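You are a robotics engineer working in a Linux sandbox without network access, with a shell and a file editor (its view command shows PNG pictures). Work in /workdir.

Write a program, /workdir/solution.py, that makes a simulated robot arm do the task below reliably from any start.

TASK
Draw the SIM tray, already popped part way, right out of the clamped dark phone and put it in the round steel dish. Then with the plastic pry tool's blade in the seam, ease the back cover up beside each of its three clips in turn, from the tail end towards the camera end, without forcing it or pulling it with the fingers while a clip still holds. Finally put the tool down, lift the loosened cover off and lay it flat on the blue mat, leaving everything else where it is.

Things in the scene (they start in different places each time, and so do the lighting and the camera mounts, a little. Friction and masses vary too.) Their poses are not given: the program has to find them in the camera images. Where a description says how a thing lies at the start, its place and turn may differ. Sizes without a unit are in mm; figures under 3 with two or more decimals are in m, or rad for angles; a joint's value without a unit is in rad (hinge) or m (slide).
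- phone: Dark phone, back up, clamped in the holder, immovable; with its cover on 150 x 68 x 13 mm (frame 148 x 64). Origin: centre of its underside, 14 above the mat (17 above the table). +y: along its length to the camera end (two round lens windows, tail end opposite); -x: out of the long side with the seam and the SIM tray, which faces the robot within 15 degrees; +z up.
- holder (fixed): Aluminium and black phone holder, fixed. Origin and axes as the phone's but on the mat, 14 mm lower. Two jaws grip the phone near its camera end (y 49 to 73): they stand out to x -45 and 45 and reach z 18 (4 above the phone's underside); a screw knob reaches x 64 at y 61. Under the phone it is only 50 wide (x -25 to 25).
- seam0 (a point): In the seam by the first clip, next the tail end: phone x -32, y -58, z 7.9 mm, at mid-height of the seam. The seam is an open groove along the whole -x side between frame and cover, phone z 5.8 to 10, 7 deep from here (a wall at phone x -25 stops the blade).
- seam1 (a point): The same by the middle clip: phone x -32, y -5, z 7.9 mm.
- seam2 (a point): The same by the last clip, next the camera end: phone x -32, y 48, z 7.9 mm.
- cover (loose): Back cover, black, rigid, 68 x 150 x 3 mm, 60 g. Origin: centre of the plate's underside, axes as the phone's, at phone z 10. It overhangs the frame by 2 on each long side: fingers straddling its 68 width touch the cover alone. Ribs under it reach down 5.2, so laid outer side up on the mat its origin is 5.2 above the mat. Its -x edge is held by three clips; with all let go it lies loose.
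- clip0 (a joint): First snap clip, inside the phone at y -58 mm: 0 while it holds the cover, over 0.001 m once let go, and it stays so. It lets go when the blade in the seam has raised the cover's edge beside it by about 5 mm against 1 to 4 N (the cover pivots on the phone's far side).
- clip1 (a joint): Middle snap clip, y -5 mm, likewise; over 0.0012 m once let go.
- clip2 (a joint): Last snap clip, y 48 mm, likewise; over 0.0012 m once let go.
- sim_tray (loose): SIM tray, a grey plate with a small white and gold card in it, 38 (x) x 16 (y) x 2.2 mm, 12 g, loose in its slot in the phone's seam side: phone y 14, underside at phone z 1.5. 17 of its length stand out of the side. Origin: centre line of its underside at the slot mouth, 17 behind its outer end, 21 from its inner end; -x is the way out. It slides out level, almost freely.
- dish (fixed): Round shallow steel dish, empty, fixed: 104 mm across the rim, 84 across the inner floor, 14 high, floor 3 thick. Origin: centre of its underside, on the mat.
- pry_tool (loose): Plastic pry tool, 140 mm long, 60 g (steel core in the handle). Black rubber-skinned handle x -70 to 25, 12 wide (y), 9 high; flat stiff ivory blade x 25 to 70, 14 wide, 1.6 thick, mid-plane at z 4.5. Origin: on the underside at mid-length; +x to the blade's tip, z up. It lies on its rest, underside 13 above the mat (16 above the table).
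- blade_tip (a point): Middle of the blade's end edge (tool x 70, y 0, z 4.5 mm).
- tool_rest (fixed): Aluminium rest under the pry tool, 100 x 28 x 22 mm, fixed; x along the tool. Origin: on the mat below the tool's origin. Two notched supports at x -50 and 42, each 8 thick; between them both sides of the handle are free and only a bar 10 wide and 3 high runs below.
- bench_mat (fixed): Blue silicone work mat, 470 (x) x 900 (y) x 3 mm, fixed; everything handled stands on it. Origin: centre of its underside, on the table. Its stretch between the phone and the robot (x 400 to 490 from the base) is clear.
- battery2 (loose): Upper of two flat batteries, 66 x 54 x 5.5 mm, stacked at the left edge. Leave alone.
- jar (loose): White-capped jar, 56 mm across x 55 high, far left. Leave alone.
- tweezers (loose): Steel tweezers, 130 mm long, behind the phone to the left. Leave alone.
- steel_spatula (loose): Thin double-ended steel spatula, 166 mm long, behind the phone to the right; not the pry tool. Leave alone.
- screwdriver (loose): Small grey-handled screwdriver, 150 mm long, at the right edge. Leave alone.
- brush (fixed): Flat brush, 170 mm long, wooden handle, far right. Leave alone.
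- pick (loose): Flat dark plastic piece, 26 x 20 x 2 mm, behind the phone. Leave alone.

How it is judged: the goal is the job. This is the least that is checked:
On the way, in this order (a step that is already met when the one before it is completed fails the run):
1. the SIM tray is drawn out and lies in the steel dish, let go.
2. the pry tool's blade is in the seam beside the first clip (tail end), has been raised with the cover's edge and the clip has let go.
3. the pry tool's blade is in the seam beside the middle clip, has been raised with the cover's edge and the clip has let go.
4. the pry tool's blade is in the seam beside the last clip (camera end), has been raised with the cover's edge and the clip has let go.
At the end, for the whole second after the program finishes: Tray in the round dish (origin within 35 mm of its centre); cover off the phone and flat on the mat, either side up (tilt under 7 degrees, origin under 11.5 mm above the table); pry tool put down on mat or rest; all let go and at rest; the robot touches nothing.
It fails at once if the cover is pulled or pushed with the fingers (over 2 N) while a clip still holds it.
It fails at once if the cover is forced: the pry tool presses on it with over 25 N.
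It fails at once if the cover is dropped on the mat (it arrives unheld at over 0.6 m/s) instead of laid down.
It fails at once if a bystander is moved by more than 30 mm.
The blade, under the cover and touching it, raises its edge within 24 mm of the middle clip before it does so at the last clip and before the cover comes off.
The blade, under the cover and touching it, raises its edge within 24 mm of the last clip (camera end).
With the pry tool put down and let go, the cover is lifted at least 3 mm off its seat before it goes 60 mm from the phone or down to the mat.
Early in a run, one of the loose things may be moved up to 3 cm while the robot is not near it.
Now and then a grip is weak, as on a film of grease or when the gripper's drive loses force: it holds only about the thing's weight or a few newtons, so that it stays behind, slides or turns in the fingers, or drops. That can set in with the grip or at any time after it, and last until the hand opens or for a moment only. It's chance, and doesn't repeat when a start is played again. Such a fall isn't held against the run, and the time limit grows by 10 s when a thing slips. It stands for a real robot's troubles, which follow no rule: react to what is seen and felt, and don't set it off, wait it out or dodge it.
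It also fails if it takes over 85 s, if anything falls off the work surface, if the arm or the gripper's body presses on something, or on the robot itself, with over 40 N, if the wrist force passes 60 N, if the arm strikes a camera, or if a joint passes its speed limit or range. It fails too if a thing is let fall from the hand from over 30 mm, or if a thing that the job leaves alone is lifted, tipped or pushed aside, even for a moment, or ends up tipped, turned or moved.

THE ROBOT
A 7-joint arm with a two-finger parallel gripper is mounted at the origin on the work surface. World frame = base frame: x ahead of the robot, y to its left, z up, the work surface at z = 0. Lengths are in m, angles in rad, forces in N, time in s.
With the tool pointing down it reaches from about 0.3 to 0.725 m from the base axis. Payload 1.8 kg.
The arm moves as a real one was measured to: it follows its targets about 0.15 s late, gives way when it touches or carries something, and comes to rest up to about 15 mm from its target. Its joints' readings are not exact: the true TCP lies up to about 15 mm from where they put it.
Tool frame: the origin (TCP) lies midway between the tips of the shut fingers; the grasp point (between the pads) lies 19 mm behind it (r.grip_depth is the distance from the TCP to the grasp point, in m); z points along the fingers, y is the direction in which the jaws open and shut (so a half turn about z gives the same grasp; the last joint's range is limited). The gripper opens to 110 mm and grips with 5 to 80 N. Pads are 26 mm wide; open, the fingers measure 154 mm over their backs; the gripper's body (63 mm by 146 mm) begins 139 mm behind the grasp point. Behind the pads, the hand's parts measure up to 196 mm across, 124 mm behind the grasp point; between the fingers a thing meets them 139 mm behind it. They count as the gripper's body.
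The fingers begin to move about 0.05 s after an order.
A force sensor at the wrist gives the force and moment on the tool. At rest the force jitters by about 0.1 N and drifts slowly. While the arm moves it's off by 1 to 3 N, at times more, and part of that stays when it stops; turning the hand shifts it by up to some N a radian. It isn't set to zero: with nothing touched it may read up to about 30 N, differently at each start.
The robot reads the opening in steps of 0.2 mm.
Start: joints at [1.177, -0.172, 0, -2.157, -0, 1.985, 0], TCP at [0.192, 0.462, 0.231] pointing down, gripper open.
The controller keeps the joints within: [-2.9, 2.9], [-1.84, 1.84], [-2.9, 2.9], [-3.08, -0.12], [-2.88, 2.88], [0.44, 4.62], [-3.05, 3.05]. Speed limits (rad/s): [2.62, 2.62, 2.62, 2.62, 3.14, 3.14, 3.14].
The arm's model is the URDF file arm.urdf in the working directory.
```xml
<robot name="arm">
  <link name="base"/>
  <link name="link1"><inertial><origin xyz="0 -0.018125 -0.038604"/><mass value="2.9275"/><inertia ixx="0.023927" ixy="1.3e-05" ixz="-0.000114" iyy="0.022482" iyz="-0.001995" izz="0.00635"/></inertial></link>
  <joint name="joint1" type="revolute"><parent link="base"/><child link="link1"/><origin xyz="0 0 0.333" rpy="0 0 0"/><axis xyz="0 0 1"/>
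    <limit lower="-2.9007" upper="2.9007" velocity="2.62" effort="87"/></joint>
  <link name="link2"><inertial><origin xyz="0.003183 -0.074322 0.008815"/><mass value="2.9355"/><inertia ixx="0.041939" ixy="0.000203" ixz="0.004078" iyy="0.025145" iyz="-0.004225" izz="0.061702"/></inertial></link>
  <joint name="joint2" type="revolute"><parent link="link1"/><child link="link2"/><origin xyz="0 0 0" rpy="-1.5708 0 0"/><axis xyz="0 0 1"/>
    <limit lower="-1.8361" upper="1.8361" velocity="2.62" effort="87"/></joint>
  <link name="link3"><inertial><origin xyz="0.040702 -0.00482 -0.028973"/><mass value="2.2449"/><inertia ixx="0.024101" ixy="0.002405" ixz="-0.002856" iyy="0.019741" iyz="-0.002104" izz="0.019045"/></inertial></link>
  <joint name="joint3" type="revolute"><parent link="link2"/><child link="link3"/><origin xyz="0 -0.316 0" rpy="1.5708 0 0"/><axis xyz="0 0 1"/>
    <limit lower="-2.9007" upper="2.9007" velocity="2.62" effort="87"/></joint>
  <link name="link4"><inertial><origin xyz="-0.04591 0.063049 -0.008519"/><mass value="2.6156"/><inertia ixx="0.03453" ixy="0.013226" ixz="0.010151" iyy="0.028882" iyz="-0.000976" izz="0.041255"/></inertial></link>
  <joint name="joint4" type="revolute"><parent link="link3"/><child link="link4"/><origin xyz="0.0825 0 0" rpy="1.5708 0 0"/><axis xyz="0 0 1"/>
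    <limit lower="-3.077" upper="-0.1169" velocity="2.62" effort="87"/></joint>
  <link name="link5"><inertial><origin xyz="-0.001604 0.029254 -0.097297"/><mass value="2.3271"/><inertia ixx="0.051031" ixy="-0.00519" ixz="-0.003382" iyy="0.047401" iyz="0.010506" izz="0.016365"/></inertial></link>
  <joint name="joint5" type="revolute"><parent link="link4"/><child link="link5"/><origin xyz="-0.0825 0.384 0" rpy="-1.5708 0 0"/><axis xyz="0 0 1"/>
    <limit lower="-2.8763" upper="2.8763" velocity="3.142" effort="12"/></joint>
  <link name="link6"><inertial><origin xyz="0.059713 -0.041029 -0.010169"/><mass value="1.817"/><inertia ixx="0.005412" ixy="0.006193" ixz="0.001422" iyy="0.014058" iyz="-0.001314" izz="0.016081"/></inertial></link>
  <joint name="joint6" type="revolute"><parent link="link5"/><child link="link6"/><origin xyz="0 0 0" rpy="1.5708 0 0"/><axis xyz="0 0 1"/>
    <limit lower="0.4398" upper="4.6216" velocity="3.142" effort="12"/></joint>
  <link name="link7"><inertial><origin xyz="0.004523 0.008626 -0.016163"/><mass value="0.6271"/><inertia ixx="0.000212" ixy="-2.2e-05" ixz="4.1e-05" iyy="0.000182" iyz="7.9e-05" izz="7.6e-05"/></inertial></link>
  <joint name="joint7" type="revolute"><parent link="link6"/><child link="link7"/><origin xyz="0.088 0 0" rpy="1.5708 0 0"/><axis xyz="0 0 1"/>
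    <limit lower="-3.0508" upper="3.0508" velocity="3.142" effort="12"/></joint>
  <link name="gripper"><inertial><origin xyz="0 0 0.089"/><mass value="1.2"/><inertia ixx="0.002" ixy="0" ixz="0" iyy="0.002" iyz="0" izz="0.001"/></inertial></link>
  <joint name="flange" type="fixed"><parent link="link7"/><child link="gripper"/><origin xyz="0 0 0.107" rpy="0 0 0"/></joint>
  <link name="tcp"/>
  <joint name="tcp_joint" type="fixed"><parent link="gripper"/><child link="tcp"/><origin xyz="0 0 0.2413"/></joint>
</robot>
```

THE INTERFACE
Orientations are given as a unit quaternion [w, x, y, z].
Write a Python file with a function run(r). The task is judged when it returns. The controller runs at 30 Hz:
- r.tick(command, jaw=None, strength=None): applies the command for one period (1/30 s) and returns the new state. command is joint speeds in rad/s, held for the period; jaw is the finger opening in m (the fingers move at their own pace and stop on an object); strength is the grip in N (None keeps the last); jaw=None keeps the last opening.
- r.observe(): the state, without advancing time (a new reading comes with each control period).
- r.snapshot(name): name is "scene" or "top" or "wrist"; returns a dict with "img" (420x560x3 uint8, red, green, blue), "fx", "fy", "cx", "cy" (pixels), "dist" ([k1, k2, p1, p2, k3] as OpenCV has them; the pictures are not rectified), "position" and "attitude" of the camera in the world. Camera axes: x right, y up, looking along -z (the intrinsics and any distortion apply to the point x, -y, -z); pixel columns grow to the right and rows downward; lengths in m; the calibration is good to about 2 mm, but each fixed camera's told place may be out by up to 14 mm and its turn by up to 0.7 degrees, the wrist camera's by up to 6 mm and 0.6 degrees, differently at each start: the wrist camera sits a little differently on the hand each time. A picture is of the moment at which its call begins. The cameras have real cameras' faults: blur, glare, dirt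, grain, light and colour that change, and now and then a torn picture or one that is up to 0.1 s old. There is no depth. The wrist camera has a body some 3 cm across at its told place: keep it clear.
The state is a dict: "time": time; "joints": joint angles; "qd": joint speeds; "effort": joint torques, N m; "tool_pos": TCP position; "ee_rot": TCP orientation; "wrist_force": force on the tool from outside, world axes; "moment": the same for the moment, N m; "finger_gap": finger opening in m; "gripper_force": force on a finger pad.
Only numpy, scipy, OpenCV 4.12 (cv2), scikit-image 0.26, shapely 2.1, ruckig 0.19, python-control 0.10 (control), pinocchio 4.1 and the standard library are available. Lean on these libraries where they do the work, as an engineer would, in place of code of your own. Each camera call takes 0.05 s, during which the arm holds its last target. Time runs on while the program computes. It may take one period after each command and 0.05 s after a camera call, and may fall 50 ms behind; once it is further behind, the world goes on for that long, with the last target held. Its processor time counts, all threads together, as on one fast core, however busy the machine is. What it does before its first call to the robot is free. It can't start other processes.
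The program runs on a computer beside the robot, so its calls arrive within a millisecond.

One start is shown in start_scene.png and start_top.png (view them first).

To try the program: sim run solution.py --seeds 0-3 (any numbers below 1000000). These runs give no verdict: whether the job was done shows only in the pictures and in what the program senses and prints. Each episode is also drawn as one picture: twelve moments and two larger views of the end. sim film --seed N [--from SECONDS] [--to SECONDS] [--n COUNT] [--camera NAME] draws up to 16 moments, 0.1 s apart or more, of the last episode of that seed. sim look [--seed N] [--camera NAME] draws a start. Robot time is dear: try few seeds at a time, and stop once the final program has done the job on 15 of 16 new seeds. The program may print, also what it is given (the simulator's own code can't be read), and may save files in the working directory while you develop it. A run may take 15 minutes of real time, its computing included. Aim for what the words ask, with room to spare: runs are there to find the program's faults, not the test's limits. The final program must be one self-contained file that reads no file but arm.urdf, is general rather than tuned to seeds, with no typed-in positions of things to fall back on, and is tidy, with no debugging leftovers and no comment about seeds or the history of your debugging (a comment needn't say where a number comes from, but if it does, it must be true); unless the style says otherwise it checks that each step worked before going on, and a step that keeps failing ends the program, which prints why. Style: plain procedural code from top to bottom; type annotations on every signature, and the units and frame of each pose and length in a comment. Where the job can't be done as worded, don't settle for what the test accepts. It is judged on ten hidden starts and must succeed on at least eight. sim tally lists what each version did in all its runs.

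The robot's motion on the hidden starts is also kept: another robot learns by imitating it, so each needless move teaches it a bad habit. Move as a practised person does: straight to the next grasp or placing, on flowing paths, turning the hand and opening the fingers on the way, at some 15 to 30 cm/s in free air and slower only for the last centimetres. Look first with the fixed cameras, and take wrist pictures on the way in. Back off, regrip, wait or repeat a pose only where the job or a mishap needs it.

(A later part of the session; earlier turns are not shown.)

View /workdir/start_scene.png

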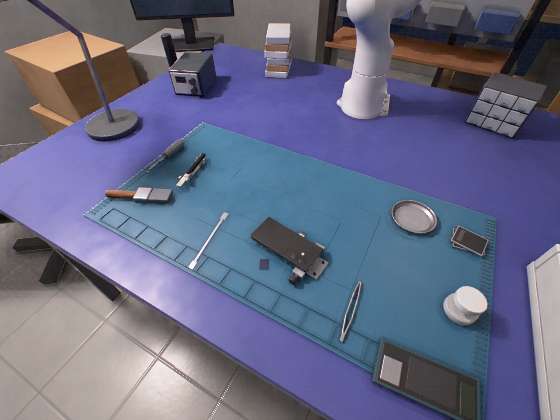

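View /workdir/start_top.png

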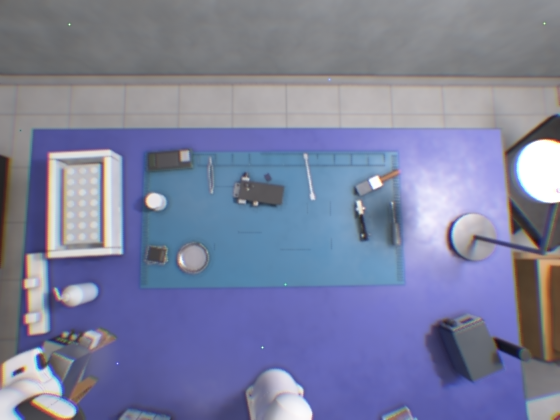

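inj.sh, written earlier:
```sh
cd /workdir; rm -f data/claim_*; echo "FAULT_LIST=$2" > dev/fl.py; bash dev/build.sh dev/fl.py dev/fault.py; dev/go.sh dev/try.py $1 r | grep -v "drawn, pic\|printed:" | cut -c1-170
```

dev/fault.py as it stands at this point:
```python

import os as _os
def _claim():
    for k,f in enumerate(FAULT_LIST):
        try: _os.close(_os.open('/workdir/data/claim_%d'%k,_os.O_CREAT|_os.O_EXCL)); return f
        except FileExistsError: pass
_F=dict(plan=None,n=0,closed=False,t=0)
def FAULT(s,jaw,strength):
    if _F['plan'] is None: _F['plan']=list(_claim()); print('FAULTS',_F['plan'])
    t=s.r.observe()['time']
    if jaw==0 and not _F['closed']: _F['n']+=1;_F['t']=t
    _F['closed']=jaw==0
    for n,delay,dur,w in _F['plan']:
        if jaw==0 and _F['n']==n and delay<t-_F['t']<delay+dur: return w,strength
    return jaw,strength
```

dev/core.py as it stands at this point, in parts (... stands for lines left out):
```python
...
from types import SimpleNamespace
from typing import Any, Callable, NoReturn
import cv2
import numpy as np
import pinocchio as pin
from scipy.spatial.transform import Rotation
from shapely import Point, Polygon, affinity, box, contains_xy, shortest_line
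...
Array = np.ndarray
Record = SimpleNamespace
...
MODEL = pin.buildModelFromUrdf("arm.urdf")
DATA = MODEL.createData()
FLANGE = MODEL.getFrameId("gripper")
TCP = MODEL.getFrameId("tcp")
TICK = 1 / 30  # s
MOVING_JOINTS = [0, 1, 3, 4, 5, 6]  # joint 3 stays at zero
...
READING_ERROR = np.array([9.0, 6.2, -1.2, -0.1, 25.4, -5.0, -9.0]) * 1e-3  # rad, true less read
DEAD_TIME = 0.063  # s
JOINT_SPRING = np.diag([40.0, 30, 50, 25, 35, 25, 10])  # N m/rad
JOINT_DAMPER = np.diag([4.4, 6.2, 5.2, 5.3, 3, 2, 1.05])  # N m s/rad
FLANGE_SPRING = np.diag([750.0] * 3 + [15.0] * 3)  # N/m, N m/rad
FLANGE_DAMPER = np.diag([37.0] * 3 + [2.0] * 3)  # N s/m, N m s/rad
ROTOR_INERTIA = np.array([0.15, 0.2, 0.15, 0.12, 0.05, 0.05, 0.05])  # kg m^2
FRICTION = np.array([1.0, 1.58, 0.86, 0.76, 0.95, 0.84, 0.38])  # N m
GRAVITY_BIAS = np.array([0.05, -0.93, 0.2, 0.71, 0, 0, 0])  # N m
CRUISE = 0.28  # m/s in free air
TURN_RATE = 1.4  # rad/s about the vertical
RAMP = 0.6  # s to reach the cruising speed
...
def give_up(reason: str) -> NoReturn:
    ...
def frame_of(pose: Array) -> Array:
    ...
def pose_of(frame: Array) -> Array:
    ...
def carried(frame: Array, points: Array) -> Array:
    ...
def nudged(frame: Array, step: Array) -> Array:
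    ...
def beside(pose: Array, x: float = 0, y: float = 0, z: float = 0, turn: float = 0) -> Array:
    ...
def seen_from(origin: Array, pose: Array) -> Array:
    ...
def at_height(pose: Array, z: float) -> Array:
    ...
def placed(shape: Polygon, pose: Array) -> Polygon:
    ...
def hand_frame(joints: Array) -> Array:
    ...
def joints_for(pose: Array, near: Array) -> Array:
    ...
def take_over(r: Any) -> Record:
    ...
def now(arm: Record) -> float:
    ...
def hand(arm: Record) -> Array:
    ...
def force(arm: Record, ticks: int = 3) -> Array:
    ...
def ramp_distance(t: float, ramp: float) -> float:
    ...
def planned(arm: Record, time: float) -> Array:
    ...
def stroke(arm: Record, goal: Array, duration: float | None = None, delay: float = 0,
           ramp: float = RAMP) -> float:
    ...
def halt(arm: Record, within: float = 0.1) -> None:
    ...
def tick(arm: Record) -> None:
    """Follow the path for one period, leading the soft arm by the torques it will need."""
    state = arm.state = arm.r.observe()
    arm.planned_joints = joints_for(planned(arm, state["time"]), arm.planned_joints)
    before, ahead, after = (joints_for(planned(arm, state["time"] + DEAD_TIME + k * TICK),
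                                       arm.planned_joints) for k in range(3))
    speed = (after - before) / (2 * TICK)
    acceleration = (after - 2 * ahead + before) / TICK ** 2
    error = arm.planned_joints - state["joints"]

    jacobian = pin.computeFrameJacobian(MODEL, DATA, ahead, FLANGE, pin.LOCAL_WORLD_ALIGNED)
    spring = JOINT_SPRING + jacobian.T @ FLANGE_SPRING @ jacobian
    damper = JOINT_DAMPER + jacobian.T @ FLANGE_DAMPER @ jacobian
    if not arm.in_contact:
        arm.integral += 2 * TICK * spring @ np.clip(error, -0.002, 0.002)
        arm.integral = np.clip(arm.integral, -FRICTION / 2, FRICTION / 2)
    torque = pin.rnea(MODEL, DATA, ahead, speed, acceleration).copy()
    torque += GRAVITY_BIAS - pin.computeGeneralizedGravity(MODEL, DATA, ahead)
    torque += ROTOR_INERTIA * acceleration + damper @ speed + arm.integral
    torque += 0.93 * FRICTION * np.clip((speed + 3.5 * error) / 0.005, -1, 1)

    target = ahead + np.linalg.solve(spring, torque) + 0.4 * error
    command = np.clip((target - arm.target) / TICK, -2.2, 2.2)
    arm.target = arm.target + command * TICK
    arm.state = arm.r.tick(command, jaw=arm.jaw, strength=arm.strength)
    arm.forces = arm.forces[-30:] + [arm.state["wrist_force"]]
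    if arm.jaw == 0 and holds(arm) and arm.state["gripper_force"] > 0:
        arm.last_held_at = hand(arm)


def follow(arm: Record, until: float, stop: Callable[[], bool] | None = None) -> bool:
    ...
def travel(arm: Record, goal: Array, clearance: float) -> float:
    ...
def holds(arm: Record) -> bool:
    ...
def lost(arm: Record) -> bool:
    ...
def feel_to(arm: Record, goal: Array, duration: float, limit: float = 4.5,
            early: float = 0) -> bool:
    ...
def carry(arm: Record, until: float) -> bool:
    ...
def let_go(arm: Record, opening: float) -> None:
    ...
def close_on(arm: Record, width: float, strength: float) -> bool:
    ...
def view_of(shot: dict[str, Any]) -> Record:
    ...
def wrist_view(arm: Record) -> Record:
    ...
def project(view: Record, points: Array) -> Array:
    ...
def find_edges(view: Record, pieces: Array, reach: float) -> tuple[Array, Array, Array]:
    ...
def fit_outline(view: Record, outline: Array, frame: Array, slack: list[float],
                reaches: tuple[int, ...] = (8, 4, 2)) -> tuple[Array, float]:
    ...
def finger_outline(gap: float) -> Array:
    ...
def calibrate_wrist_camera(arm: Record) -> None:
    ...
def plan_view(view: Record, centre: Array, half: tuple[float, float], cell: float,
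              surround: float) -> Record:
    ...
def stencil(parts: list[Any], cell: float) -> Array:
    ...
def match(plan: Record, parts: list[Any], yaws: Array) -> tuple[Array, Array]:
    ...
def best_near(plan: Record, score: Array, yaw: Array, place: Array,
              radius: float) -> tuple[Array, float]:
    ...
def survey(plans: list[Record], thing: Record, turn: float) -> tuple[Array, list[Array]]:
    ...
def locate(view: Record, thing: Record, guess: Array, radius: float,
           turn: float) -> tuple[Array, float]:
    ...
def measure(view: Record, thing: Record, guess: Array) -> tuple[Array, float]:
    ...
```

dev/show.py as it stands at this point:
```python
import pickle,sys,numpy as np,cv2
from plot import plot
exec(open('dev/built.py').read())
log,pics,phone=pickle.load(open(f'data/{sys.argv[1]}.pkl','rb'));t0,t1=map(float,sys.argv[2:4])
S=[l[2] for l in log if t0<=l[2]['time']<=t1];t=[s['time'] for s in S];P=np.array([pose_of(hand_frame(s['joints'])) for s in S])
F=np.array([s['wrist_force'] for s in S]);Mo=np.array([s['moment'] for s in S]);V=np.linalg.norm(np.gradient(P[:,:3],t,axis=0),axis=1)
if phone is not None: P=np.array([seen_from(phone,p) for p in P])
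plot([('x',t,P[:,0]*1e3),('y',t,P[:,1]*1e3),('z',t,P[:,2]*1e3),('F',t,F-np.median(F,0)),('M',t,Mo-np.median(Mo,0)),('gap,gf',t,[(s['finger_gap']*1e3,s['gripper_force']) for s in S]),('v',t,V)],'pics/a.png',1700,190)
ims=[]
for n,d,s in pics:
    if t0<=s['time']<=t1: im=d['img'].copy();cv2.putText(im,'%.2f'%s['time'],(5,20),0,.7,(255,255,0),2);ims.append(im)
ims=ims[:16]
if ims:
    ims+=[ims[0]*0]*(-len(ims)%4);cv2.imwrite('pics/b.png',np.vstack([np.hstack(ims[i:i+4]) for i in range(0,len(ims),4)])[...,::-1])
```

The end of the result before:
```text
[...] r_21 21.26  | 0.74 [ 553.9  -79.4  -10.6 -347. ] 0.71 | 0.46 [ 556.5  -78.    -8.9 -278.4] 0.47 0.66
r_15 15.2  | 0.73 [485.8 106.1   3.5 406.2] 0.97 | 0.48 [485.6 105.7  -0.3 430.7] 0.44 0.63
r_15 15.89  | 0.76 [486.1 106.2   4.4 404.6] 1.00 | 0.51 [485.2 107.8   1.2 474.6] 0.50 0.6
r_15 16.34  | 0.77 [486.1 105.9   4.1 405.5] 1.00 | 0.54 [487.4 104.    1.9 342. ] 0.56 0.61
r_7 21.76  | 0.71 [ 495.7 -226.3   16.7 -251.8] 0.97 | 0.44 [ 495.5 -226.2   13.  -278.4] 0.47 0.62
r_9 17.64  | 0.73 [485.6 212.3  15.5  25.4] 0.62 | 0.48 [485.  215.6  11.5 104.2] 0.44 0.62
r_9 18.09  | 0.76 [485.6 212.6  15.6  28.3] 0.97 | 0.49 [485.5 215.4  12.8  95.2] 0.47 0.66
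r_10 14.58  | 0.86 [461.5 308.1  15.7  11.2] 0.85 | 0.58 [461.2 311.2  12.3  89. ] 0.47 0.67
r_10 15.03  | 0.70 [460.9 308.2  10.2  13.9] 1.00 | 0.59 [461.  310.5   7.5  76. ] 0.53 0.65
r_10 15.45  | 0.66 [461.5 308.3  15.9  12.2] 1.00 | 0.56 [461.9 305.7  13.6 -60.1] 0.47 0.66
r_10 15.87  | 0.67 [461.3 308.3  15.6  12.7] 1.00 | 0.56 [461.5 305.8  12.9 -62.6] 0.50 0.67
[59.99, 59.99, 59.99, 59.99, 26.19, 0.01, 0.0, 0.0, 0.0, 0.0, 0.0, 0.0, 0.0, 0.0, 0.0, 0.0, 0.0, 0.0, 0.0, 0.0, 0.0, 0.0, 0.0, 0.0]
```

```bash
cd /workdir; sed -i 's/arm.state\["gripper_force"\] > 0:/arm.state["gripper_force"] > 0.1:/' dev/core.py; python - <<'E'
s=open('dev/fault.py').read()
s=s.replace("_F['n']+=1;_F['t']=t","_F['n']=_F['n']+1 if s.r.observe()['finger_gap']<0.05 else max(_F['n']+1,20);_F['t']=t")
open('dev/fault.py','w').write(s)
E
bash dev/inj.sh 22-24 "[[(20,0.75,0.15,0.070)],[(20,0.95,0.15,0.070)],[(20,1.1,0.15,0.070)]]" | grep -v "sag\|phone\|pry tool [0-9]"; tail -4 data/last.txt
```

```text
seed 22: ran (44.65 s, 0.33 s of it while the program computed)
  peaks (forces smoothed over 0.04 s; joint_speed as a share of its limit): {'wrist_N': 8.46, 'joint_speed': 0.4}
    FAULTS [(20, 0.75, 0.15, 0.07)]
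    dish [ 536.9 -297.9    3.    89.7] [ 534.9 -305.9    3.    89.7] 0.6787
    held [-1.6  0.   1.1  0. ] -0.5136 True 0.0088
    place [ 488.  -138.    -1.8   89.7]
    cover 31.6833 off [0. 0. 0. 0.] found [ 629.3 -139.6   15.1   88.9] 0.87
    cover 32.1333 off [ 0.3  0.1 -1.9 -0.7] found [ 628.8 -139.2   17.2   91.4] 0.78
    cover gap 0.0654 [ 0.1 -0.6 -0.1  0.6]
    The cover is not where it was to be laid; looking for it.
    fallen cover 35.975 [ 628.2 -119.3    8.5   91.7] [ 619.  -120.5   16.9   91.2] [-15.5  33.5] 0.7407
    cover gap 0.0694 [ 4.   0.4  0.7 -0.1]
    laid [ 488.8 -138.    -5.3   13.8] 0.5556
    The cover is not where it was to be laid; looking for it.
    fallen cover 43.1167 [ 488.2 -153.8    8.5   38.7] [ 488.8 -158.4   -3.6    8.8] [ -6.9 -24.2] 0.9444
    Done.
seed 23: ran (24.92 s, 2.64 s of it while the program computed)
  peaks (forces smoothed over 0.04 s; joint_speed as a share of its limit): {'wrist_N': 23.97, 'joint_speed': 0.33}
    FAULTS [(20, 1.1, 0.15, 0.07)]
    The SIM tray is not in the fingers; looking for it.
    slot [-2.6 -1.6  0.  -0. ] 0.8989
    The SIM tray is not in the fingers; looking for it.
    mat [554.3 120.6   3.  637.2] 0.4773
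    cover [ 544.3   76.6   30.  1387.2] 0.762
    mat [554.3 120.6   3.  637.2] 0.4802
    cover [ 544.3   76.6   30.  1387.2] 0.7627
    mat [ 639.3  103.6    3.  -529.5] 0.6894
    The SIM tray is not in the fingers; looking for it.
    mat [ 631.9  104.8    3.  -444.2] 0.6524
    The SIM tray is not in the fingers; looking for it.
    mat [ 631.7  103.4    3.  -442.2] 0.653
    Stopped: the SIM tray keeps slipping.
seed 24: ran (42.34 s, 0.41 s of it while the program computed)
  peaks (forces smoothed over 0.04 s; joint_speed as a share of its limit): {'wrist_N': 23.36, 'joint_speed': 0.53}
    FAULTS [(20, 0.95, 0.15, 0.07)]
    dish [483.5 192.8   3.   12.3] [477.5 194.8   3.   12.3] 0.6423
    held [-1.5  0.   1.   0. ] 0.6066 True 0.0088
    place [416.  -84.   -1.8  12.3]
    cover 27.95 off [0. 0. 0. 0.] found [514.6 -61.1  18.4  10. ] 0.76
    cover 28.4 off [ 0.8  0.8  1.4 -2.3] found [515.2 -60.8  13.2  12.2] 0.67
    cover 28.85 off [ 1.3  1.1 -3.8 -0.1] found [515.  -60.8  13.5  11.1] 0.61
    cover gap 0.0654 [-0.2 -0.  -0.2 -0.7]
    The cover is not where it was to be laid; looking for it.
    fallen cover 32.8417 [470.  -72.3   8.5 -38.2] [468.3 -70.8  10.1 -35.1] [374.8 -12. ] 0.8889
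    blocked 34.375 [ -0.5   0.  -14.9   0.1] [-4.5  0.2 13.2]
    cover gap 0.0784 [-6.8  0.5  2.1 -1.1]
    The cover is not where it was to be laid; looking for it.
    fallen cover 36.8 [447.7 -69.1   8.5  65.3] [449.2 -66.5   1.9  70.9] [271.1 -13.3] 0.9444
    blocked 38.3333 [ -1.2   0.1 -14.7   0.6] [-3.5  0.7  9.7]
    cover gap 0.0782 [-6.5 -0.2 -1.6 -2.5]
    The cover is not where it was to be laid; looking for it.
    fallen cover 40.8083 [434.5 -73.2   8.5 123.6] [432.8 -67.5  -2.8 117.9] [-28.8 -33.3] 0.9074
    Done.
3 run
seed 22 drawn, picture: /workdir/pics/film_83_22.png
seed 23 drawn, picture: /workdir/pics/film_83_23.png
seed 24 drawn, picture: /workdir/pics/film_83_24.png
3 run
```

```bash
cd /workdir; python dev/show.py r_23 3 25; sim film --seed 23 --from 4.4 --to 11.5 --n 16 --camera wrist
```

View /workdir/pics/b.png

View /workdir/pics/a.png

```text
picture: /workdir/pics/part_4_23.png
```

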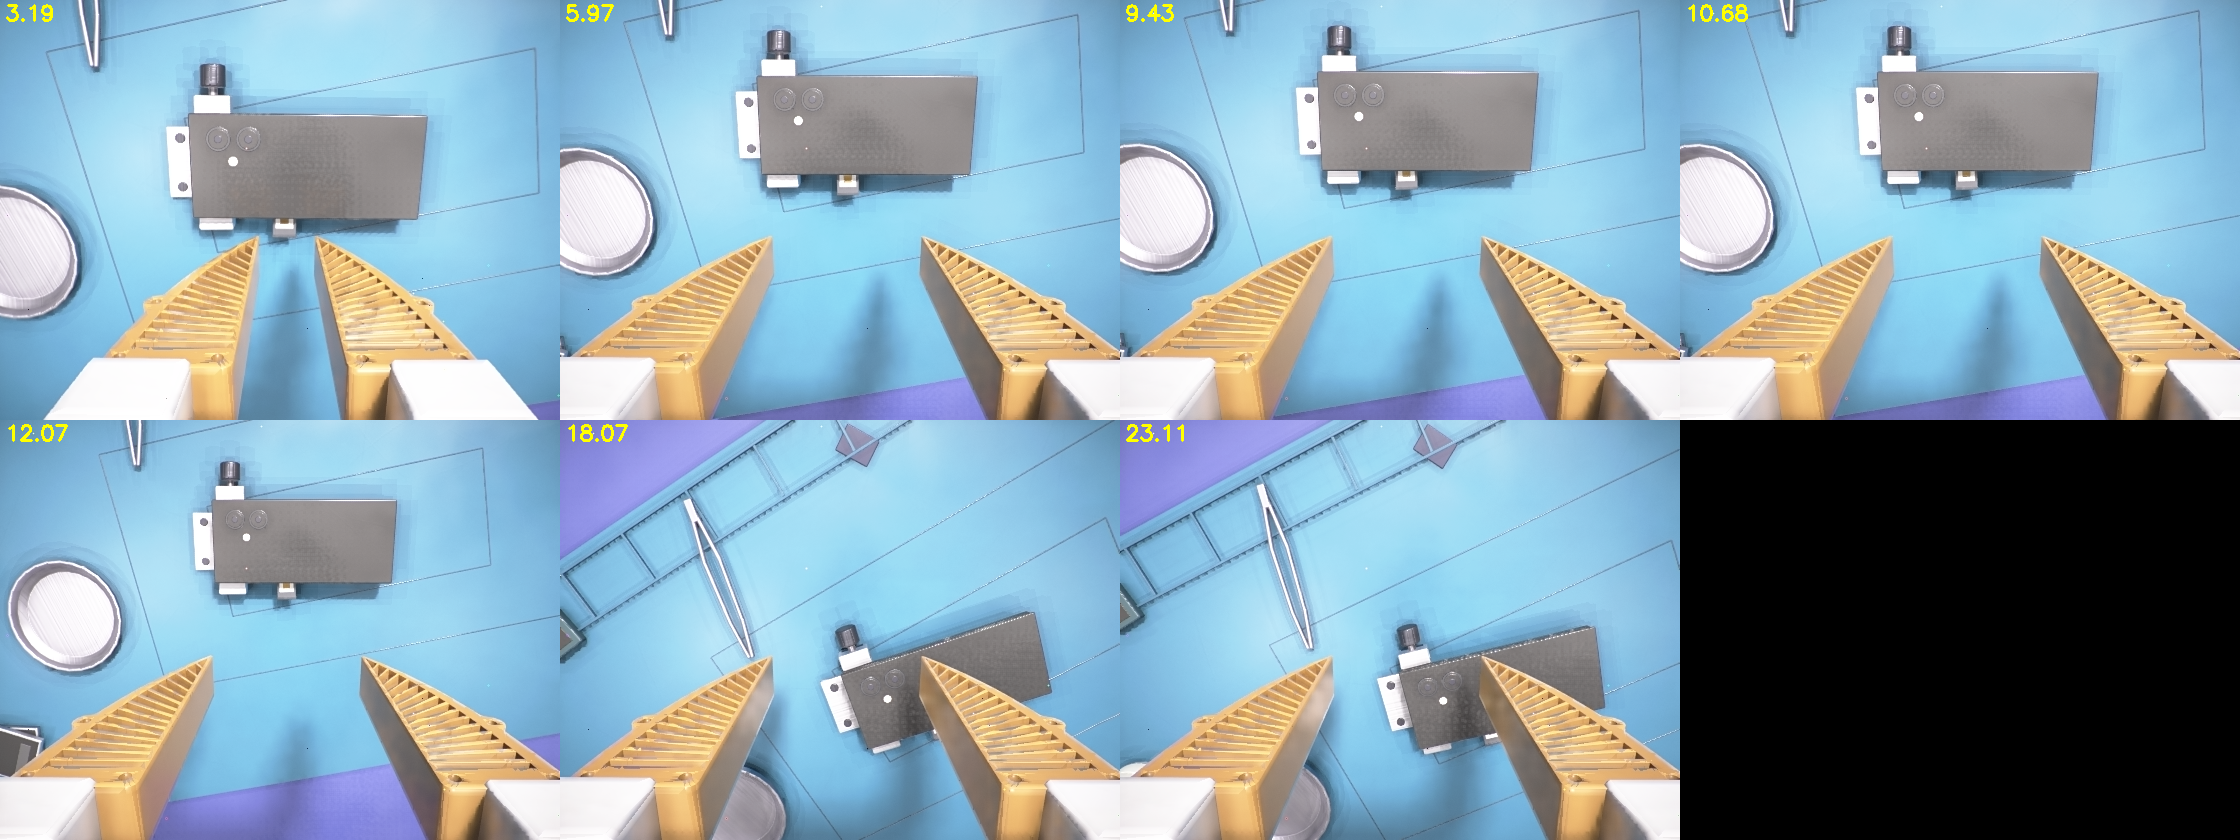

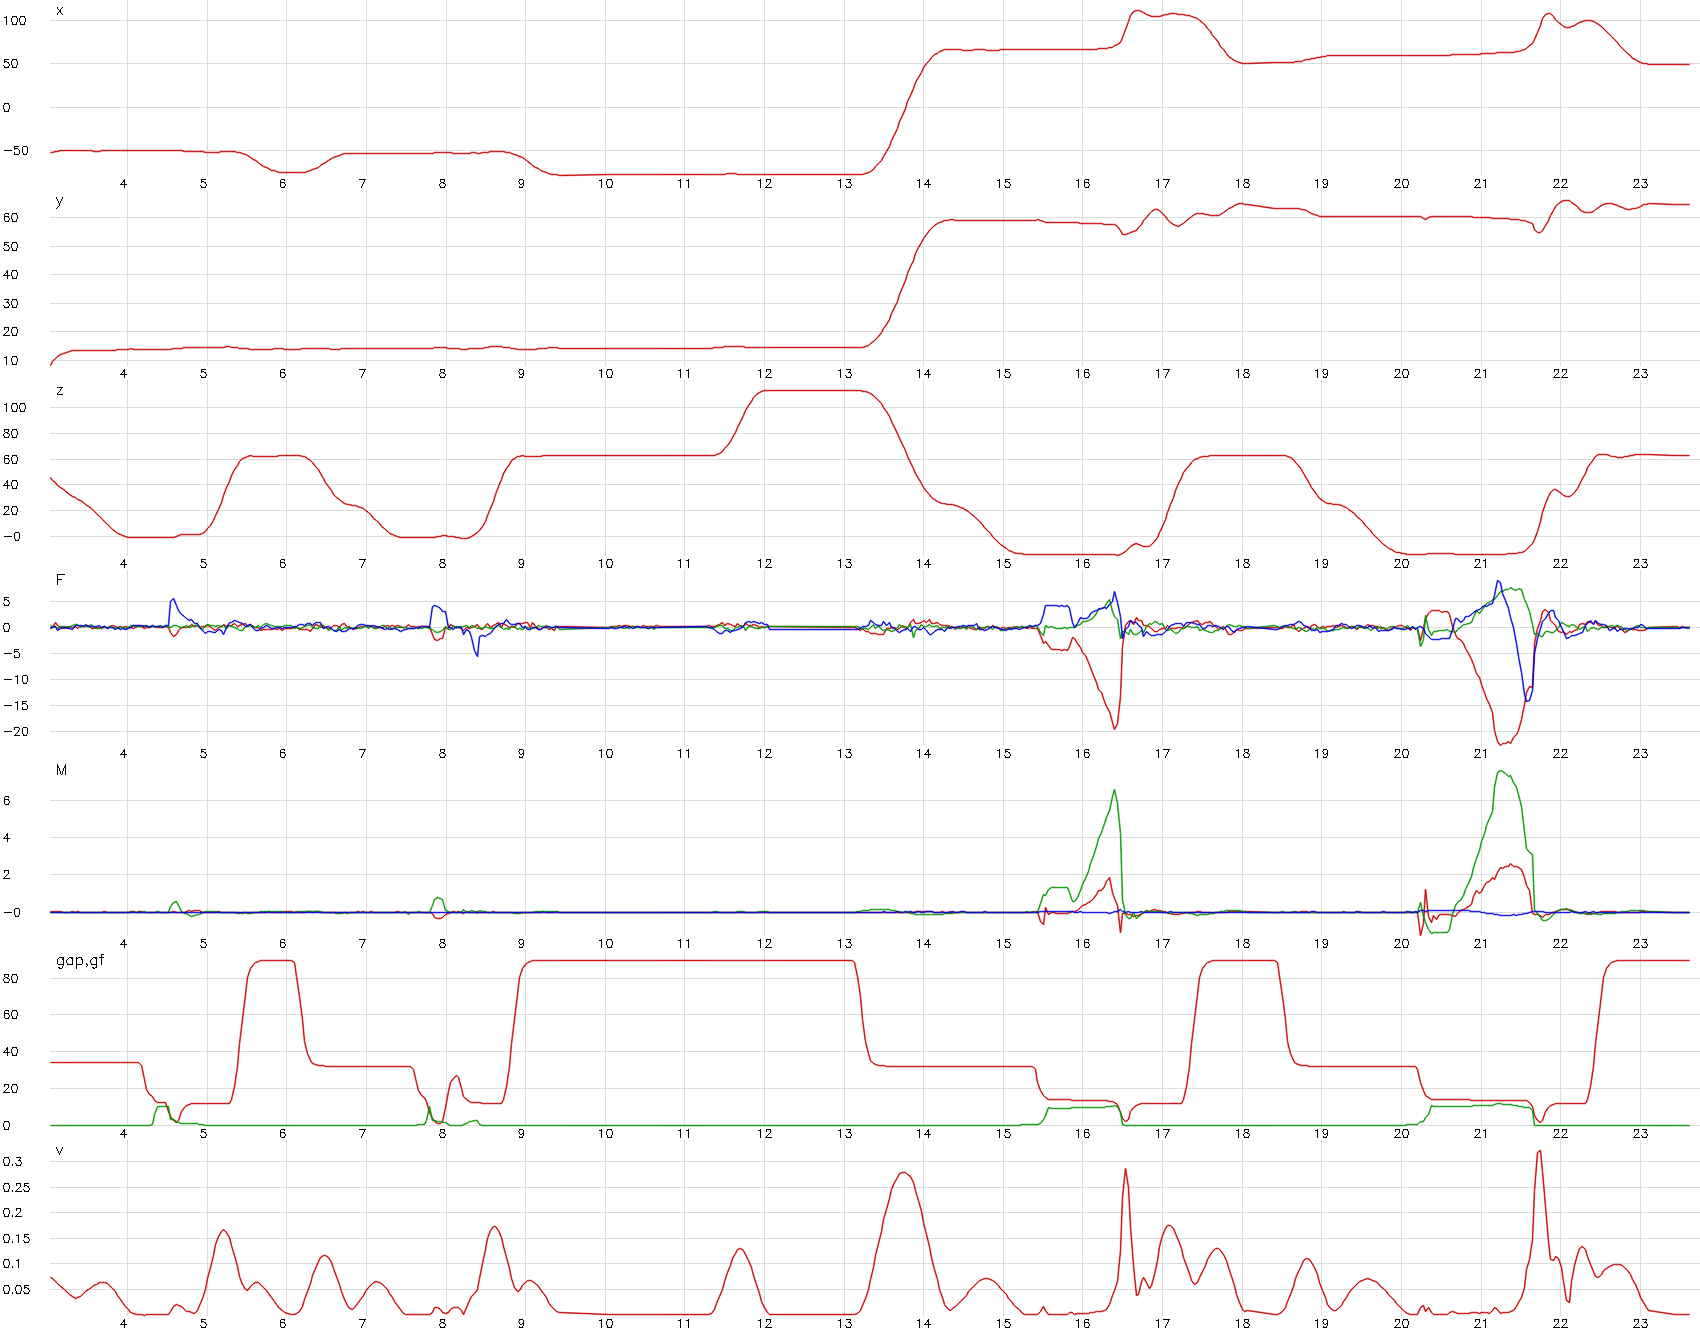

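```bash
cd /workdir; cat > dev/gaps.py <<'E'
import pickle,numpy as np,glob,os
exec(open('dev/built.py').read())
np.set_printoptions(precision=1,suppress=True,linewidth=200)
for f in sorted(glob.glob('data/r_*.pkl'),key=os.path.getmtime):
    d=pickle.load(open(f,'rb')); log=d[0]
    idx=[i for i in range(1,len(log)) if log[i][1]==0 and log[i-1][1]!=0]
    i=idx[0]; S=[l[2] for l in log[i:i+40:4]]
    print(f[5:-4].ljust(5),'z %.1f'%(hand_frame(S[0]['joints'])[2,3]*1e3),np.array([s['finger_gap']*1e3 for s in S]),np.array([s['wrist_force'][2]-log[i-8][2]['wrist_force'][2] for s in S[:4]]), [ '%.1f'%(log[min(j+8,len(log)-1)][2]['finger_gap']*1e3) for j in idx[1:]])
E
python dev/gaps.py; python dev/show.py r_24 28 42
```

View /workdir/pics/b.png

```text
r_2   z 14.9 [34.  11.6 11.6 11.6 11.6 11.6 11.6 11.6 11.6 11.6] [0.3 0.6 0.7 1. ] ['8.8']
r_3   z 15.8 [40.  10.1  8.8  8.8  8.8  8.8  8.8  8.8  8.8  8.8] [ 0.3  0.5  1.  -1.6] []
r_1   z 16.0 [34.  12.3 12.3 12.3 12.3 12.3 12.3 12.3 12.3 12.3] [0.5 0.2 0.2 0.7] ['8.8', '65.1']
r_0   z 15.8 [34.  12.3 12.3 12.3 12.3 12.3 12.3 12.3 12.3 12.3] [-0.3 -0.  -0.1  0.2] ['8.8', '4.9', '4.9', '4.9', '3.6']
r_10  z 15.9 [15.3 12.3 12.3 12.3 12.3 17.  17.4 17.6  9.   2.4] [ 0.   0.1 -0.1  0.4] ['20.6', '11.8', '9.2', '65.4']
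r_8   z 15.9 [15.3 12.3 11.8 14.2 14.2 14.2  7.1  5.8  5.8  5.8] [0.3 0.3 0.3 0.7] ['6.9', '63.8', '3.2']
r_9   z 15.9 [15.3 12.3 12.3 12.3 12.3 12.3 12.3 12.3 12.3 12.3] [0.2 0.1 0.2 0.6] ['20.8', '9.5', '13.3', '9.2', '65.4']
r_7   z 15.9 [15.3 12.3 12.3 12.3 12.3 12.3 12.3 12.3 12.3 12.3] [0.3 0.4 0.4 0.5] ['9.2', '9.2', '6.9', '63.8']
r_33  z 15.9 [15.3 12.3 12.3 12.3 12.3 12.3 12.3 12.3 12.3 12.3] [0.2 0.4 0.4 0.3] ['8.8', '65.4']
r_35  z 16.0 [15.3 12.3 12.3 12.3 12.3 12.3 12.3 12.3 12.3 12.3] [0.1 0.3 0.4 0. ] ['8.8', '65.4']
r_34  z 16.0 [15.3 12.3 12.3 12.3 12.3 12.3 12.3 12.3 12.3 12.3] [0.3 0.1 0.1 0.9] ['8.8', '65.4']
r_36  z 15.9 [15.3 12.5 12.5 12.5 12.5 12.5 12.5 12.5 12.5 12.5] [ 0.3  0.3  0.3 -0.3] ['8.8', '65.4']
r_37  z 15.9 [15.3 12.2 12.2 12.2 12.2 12.2 12.2 12.2 12.2 12.2] [0.3 0.3 0.4 0.9] ['8.8', '65.4']
r_38  z 16.0 [15.3 12.3 12.3 12.3 12.3 12.3 12.3 12.3 12.3 12.3] [0.2 0.  0.1 0.6] ['8.8', '65.4']
r_12  z 16.0 [15.3 12.3 12.3 12.3 12.3 12.3 12.3 12.3 12.3 12.3] [0.2 0.1 0.2 0.4] ['8.8', '65.4', '62.8']
r_15  z 16.0 [15.3 12.3 12.3 12.3 12.3 12.3 12.3 12.3 12.3 12.3] [0.  0.1 0.  0.3] ['8.8', '23.6', '8.6', '65.4']
r_13  z 16.0 [15.3 12.2 12.2 12.2 12.2 12.2 12.2 12.2 12.2 12.2] [0.5 0.5 0.5 0.7] ['8.8', '13.7', '1.1', '4.3', '63.6']
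r_16  z 15.9 [15.3 12.2 12.2 12.2 12.2 12.2 12.2 12.2 12.2 12.2] [-0.  -0.1 -0.1  0.2] ['8.8', '8.8', '65.4']
r_17  z 15.9 [15.3 12.3 12.3 12.3 12.3 12.3 12.3 12.3 12.3 12.3] [0.4 0.4 0.4 0.4] ['9.5', '13.3', '8.8', '65.4', '3.0']
r_14  z 16.0 [15.3 12.3 12.3 12.3 12.3 12.3 12.3 12.3 12.3 12.3] [0.2 0.2 0.4 0.7] ['8.8', '0.4', '9.7', '4.9', '4.9', '4.9', '4.9', '21.7', '32.7', '62.6']
r_20  z 15.9 [15.3 12.3 12.3 12.3 12.3 12.3 12.3 12.3 12.3 12.3] [0.2 0.3 0.2 0.6] ['10.5', '4.9', '63.6']
r_19  z 15.9 [15.3 12.5 12.5 12.5 12.5 12.5 12.5 12.5 12.5 12.5] [-0.   0.1  0.1  0.1] ['8.8', '4.9', '3.2']
r_18  z 15.9 [15.3 12.3 12.3 12.3 12.3 12.3 12.3 12.3 12.3 12.3] [-0.1  0.3  0.1  0.3] ['8.8', '18.5', '6.9', '8.6', '65.4']
r_21  z 16.0 [15.3 12.3 12.3 12.3 12.3 12.3 12.3 12.3 12.3 12.3] [0.6 0.2 0.3 0.9] ['8.8', '0.4', '9.7', '8.8', '65.4']
r_23  z 16.0 [15.3 12.3  2.2  9.5 11.8 12.  12.  12.  32.  80.6] [ 0.3 -0.   5.5  2.1] ['9.5', '13.7', '13.7']
r_24  z 15.9 [15.3 12.3 12.3 12.3 12.3 12.3 12.3 12.3 12.3 12.3] [0.3 0.5 0.5 0.4] ['8.8', '65.4', '63.4', '32.0', '16.3']
r_22  z 16.0 [15.3 12.3 12.3 12.3 12.3 12.3 12.3 12.3 12.3 12.3] [0.2 0.3 0.1 0.2] ['8.8', '65.4', '63.4', '69.4']
```

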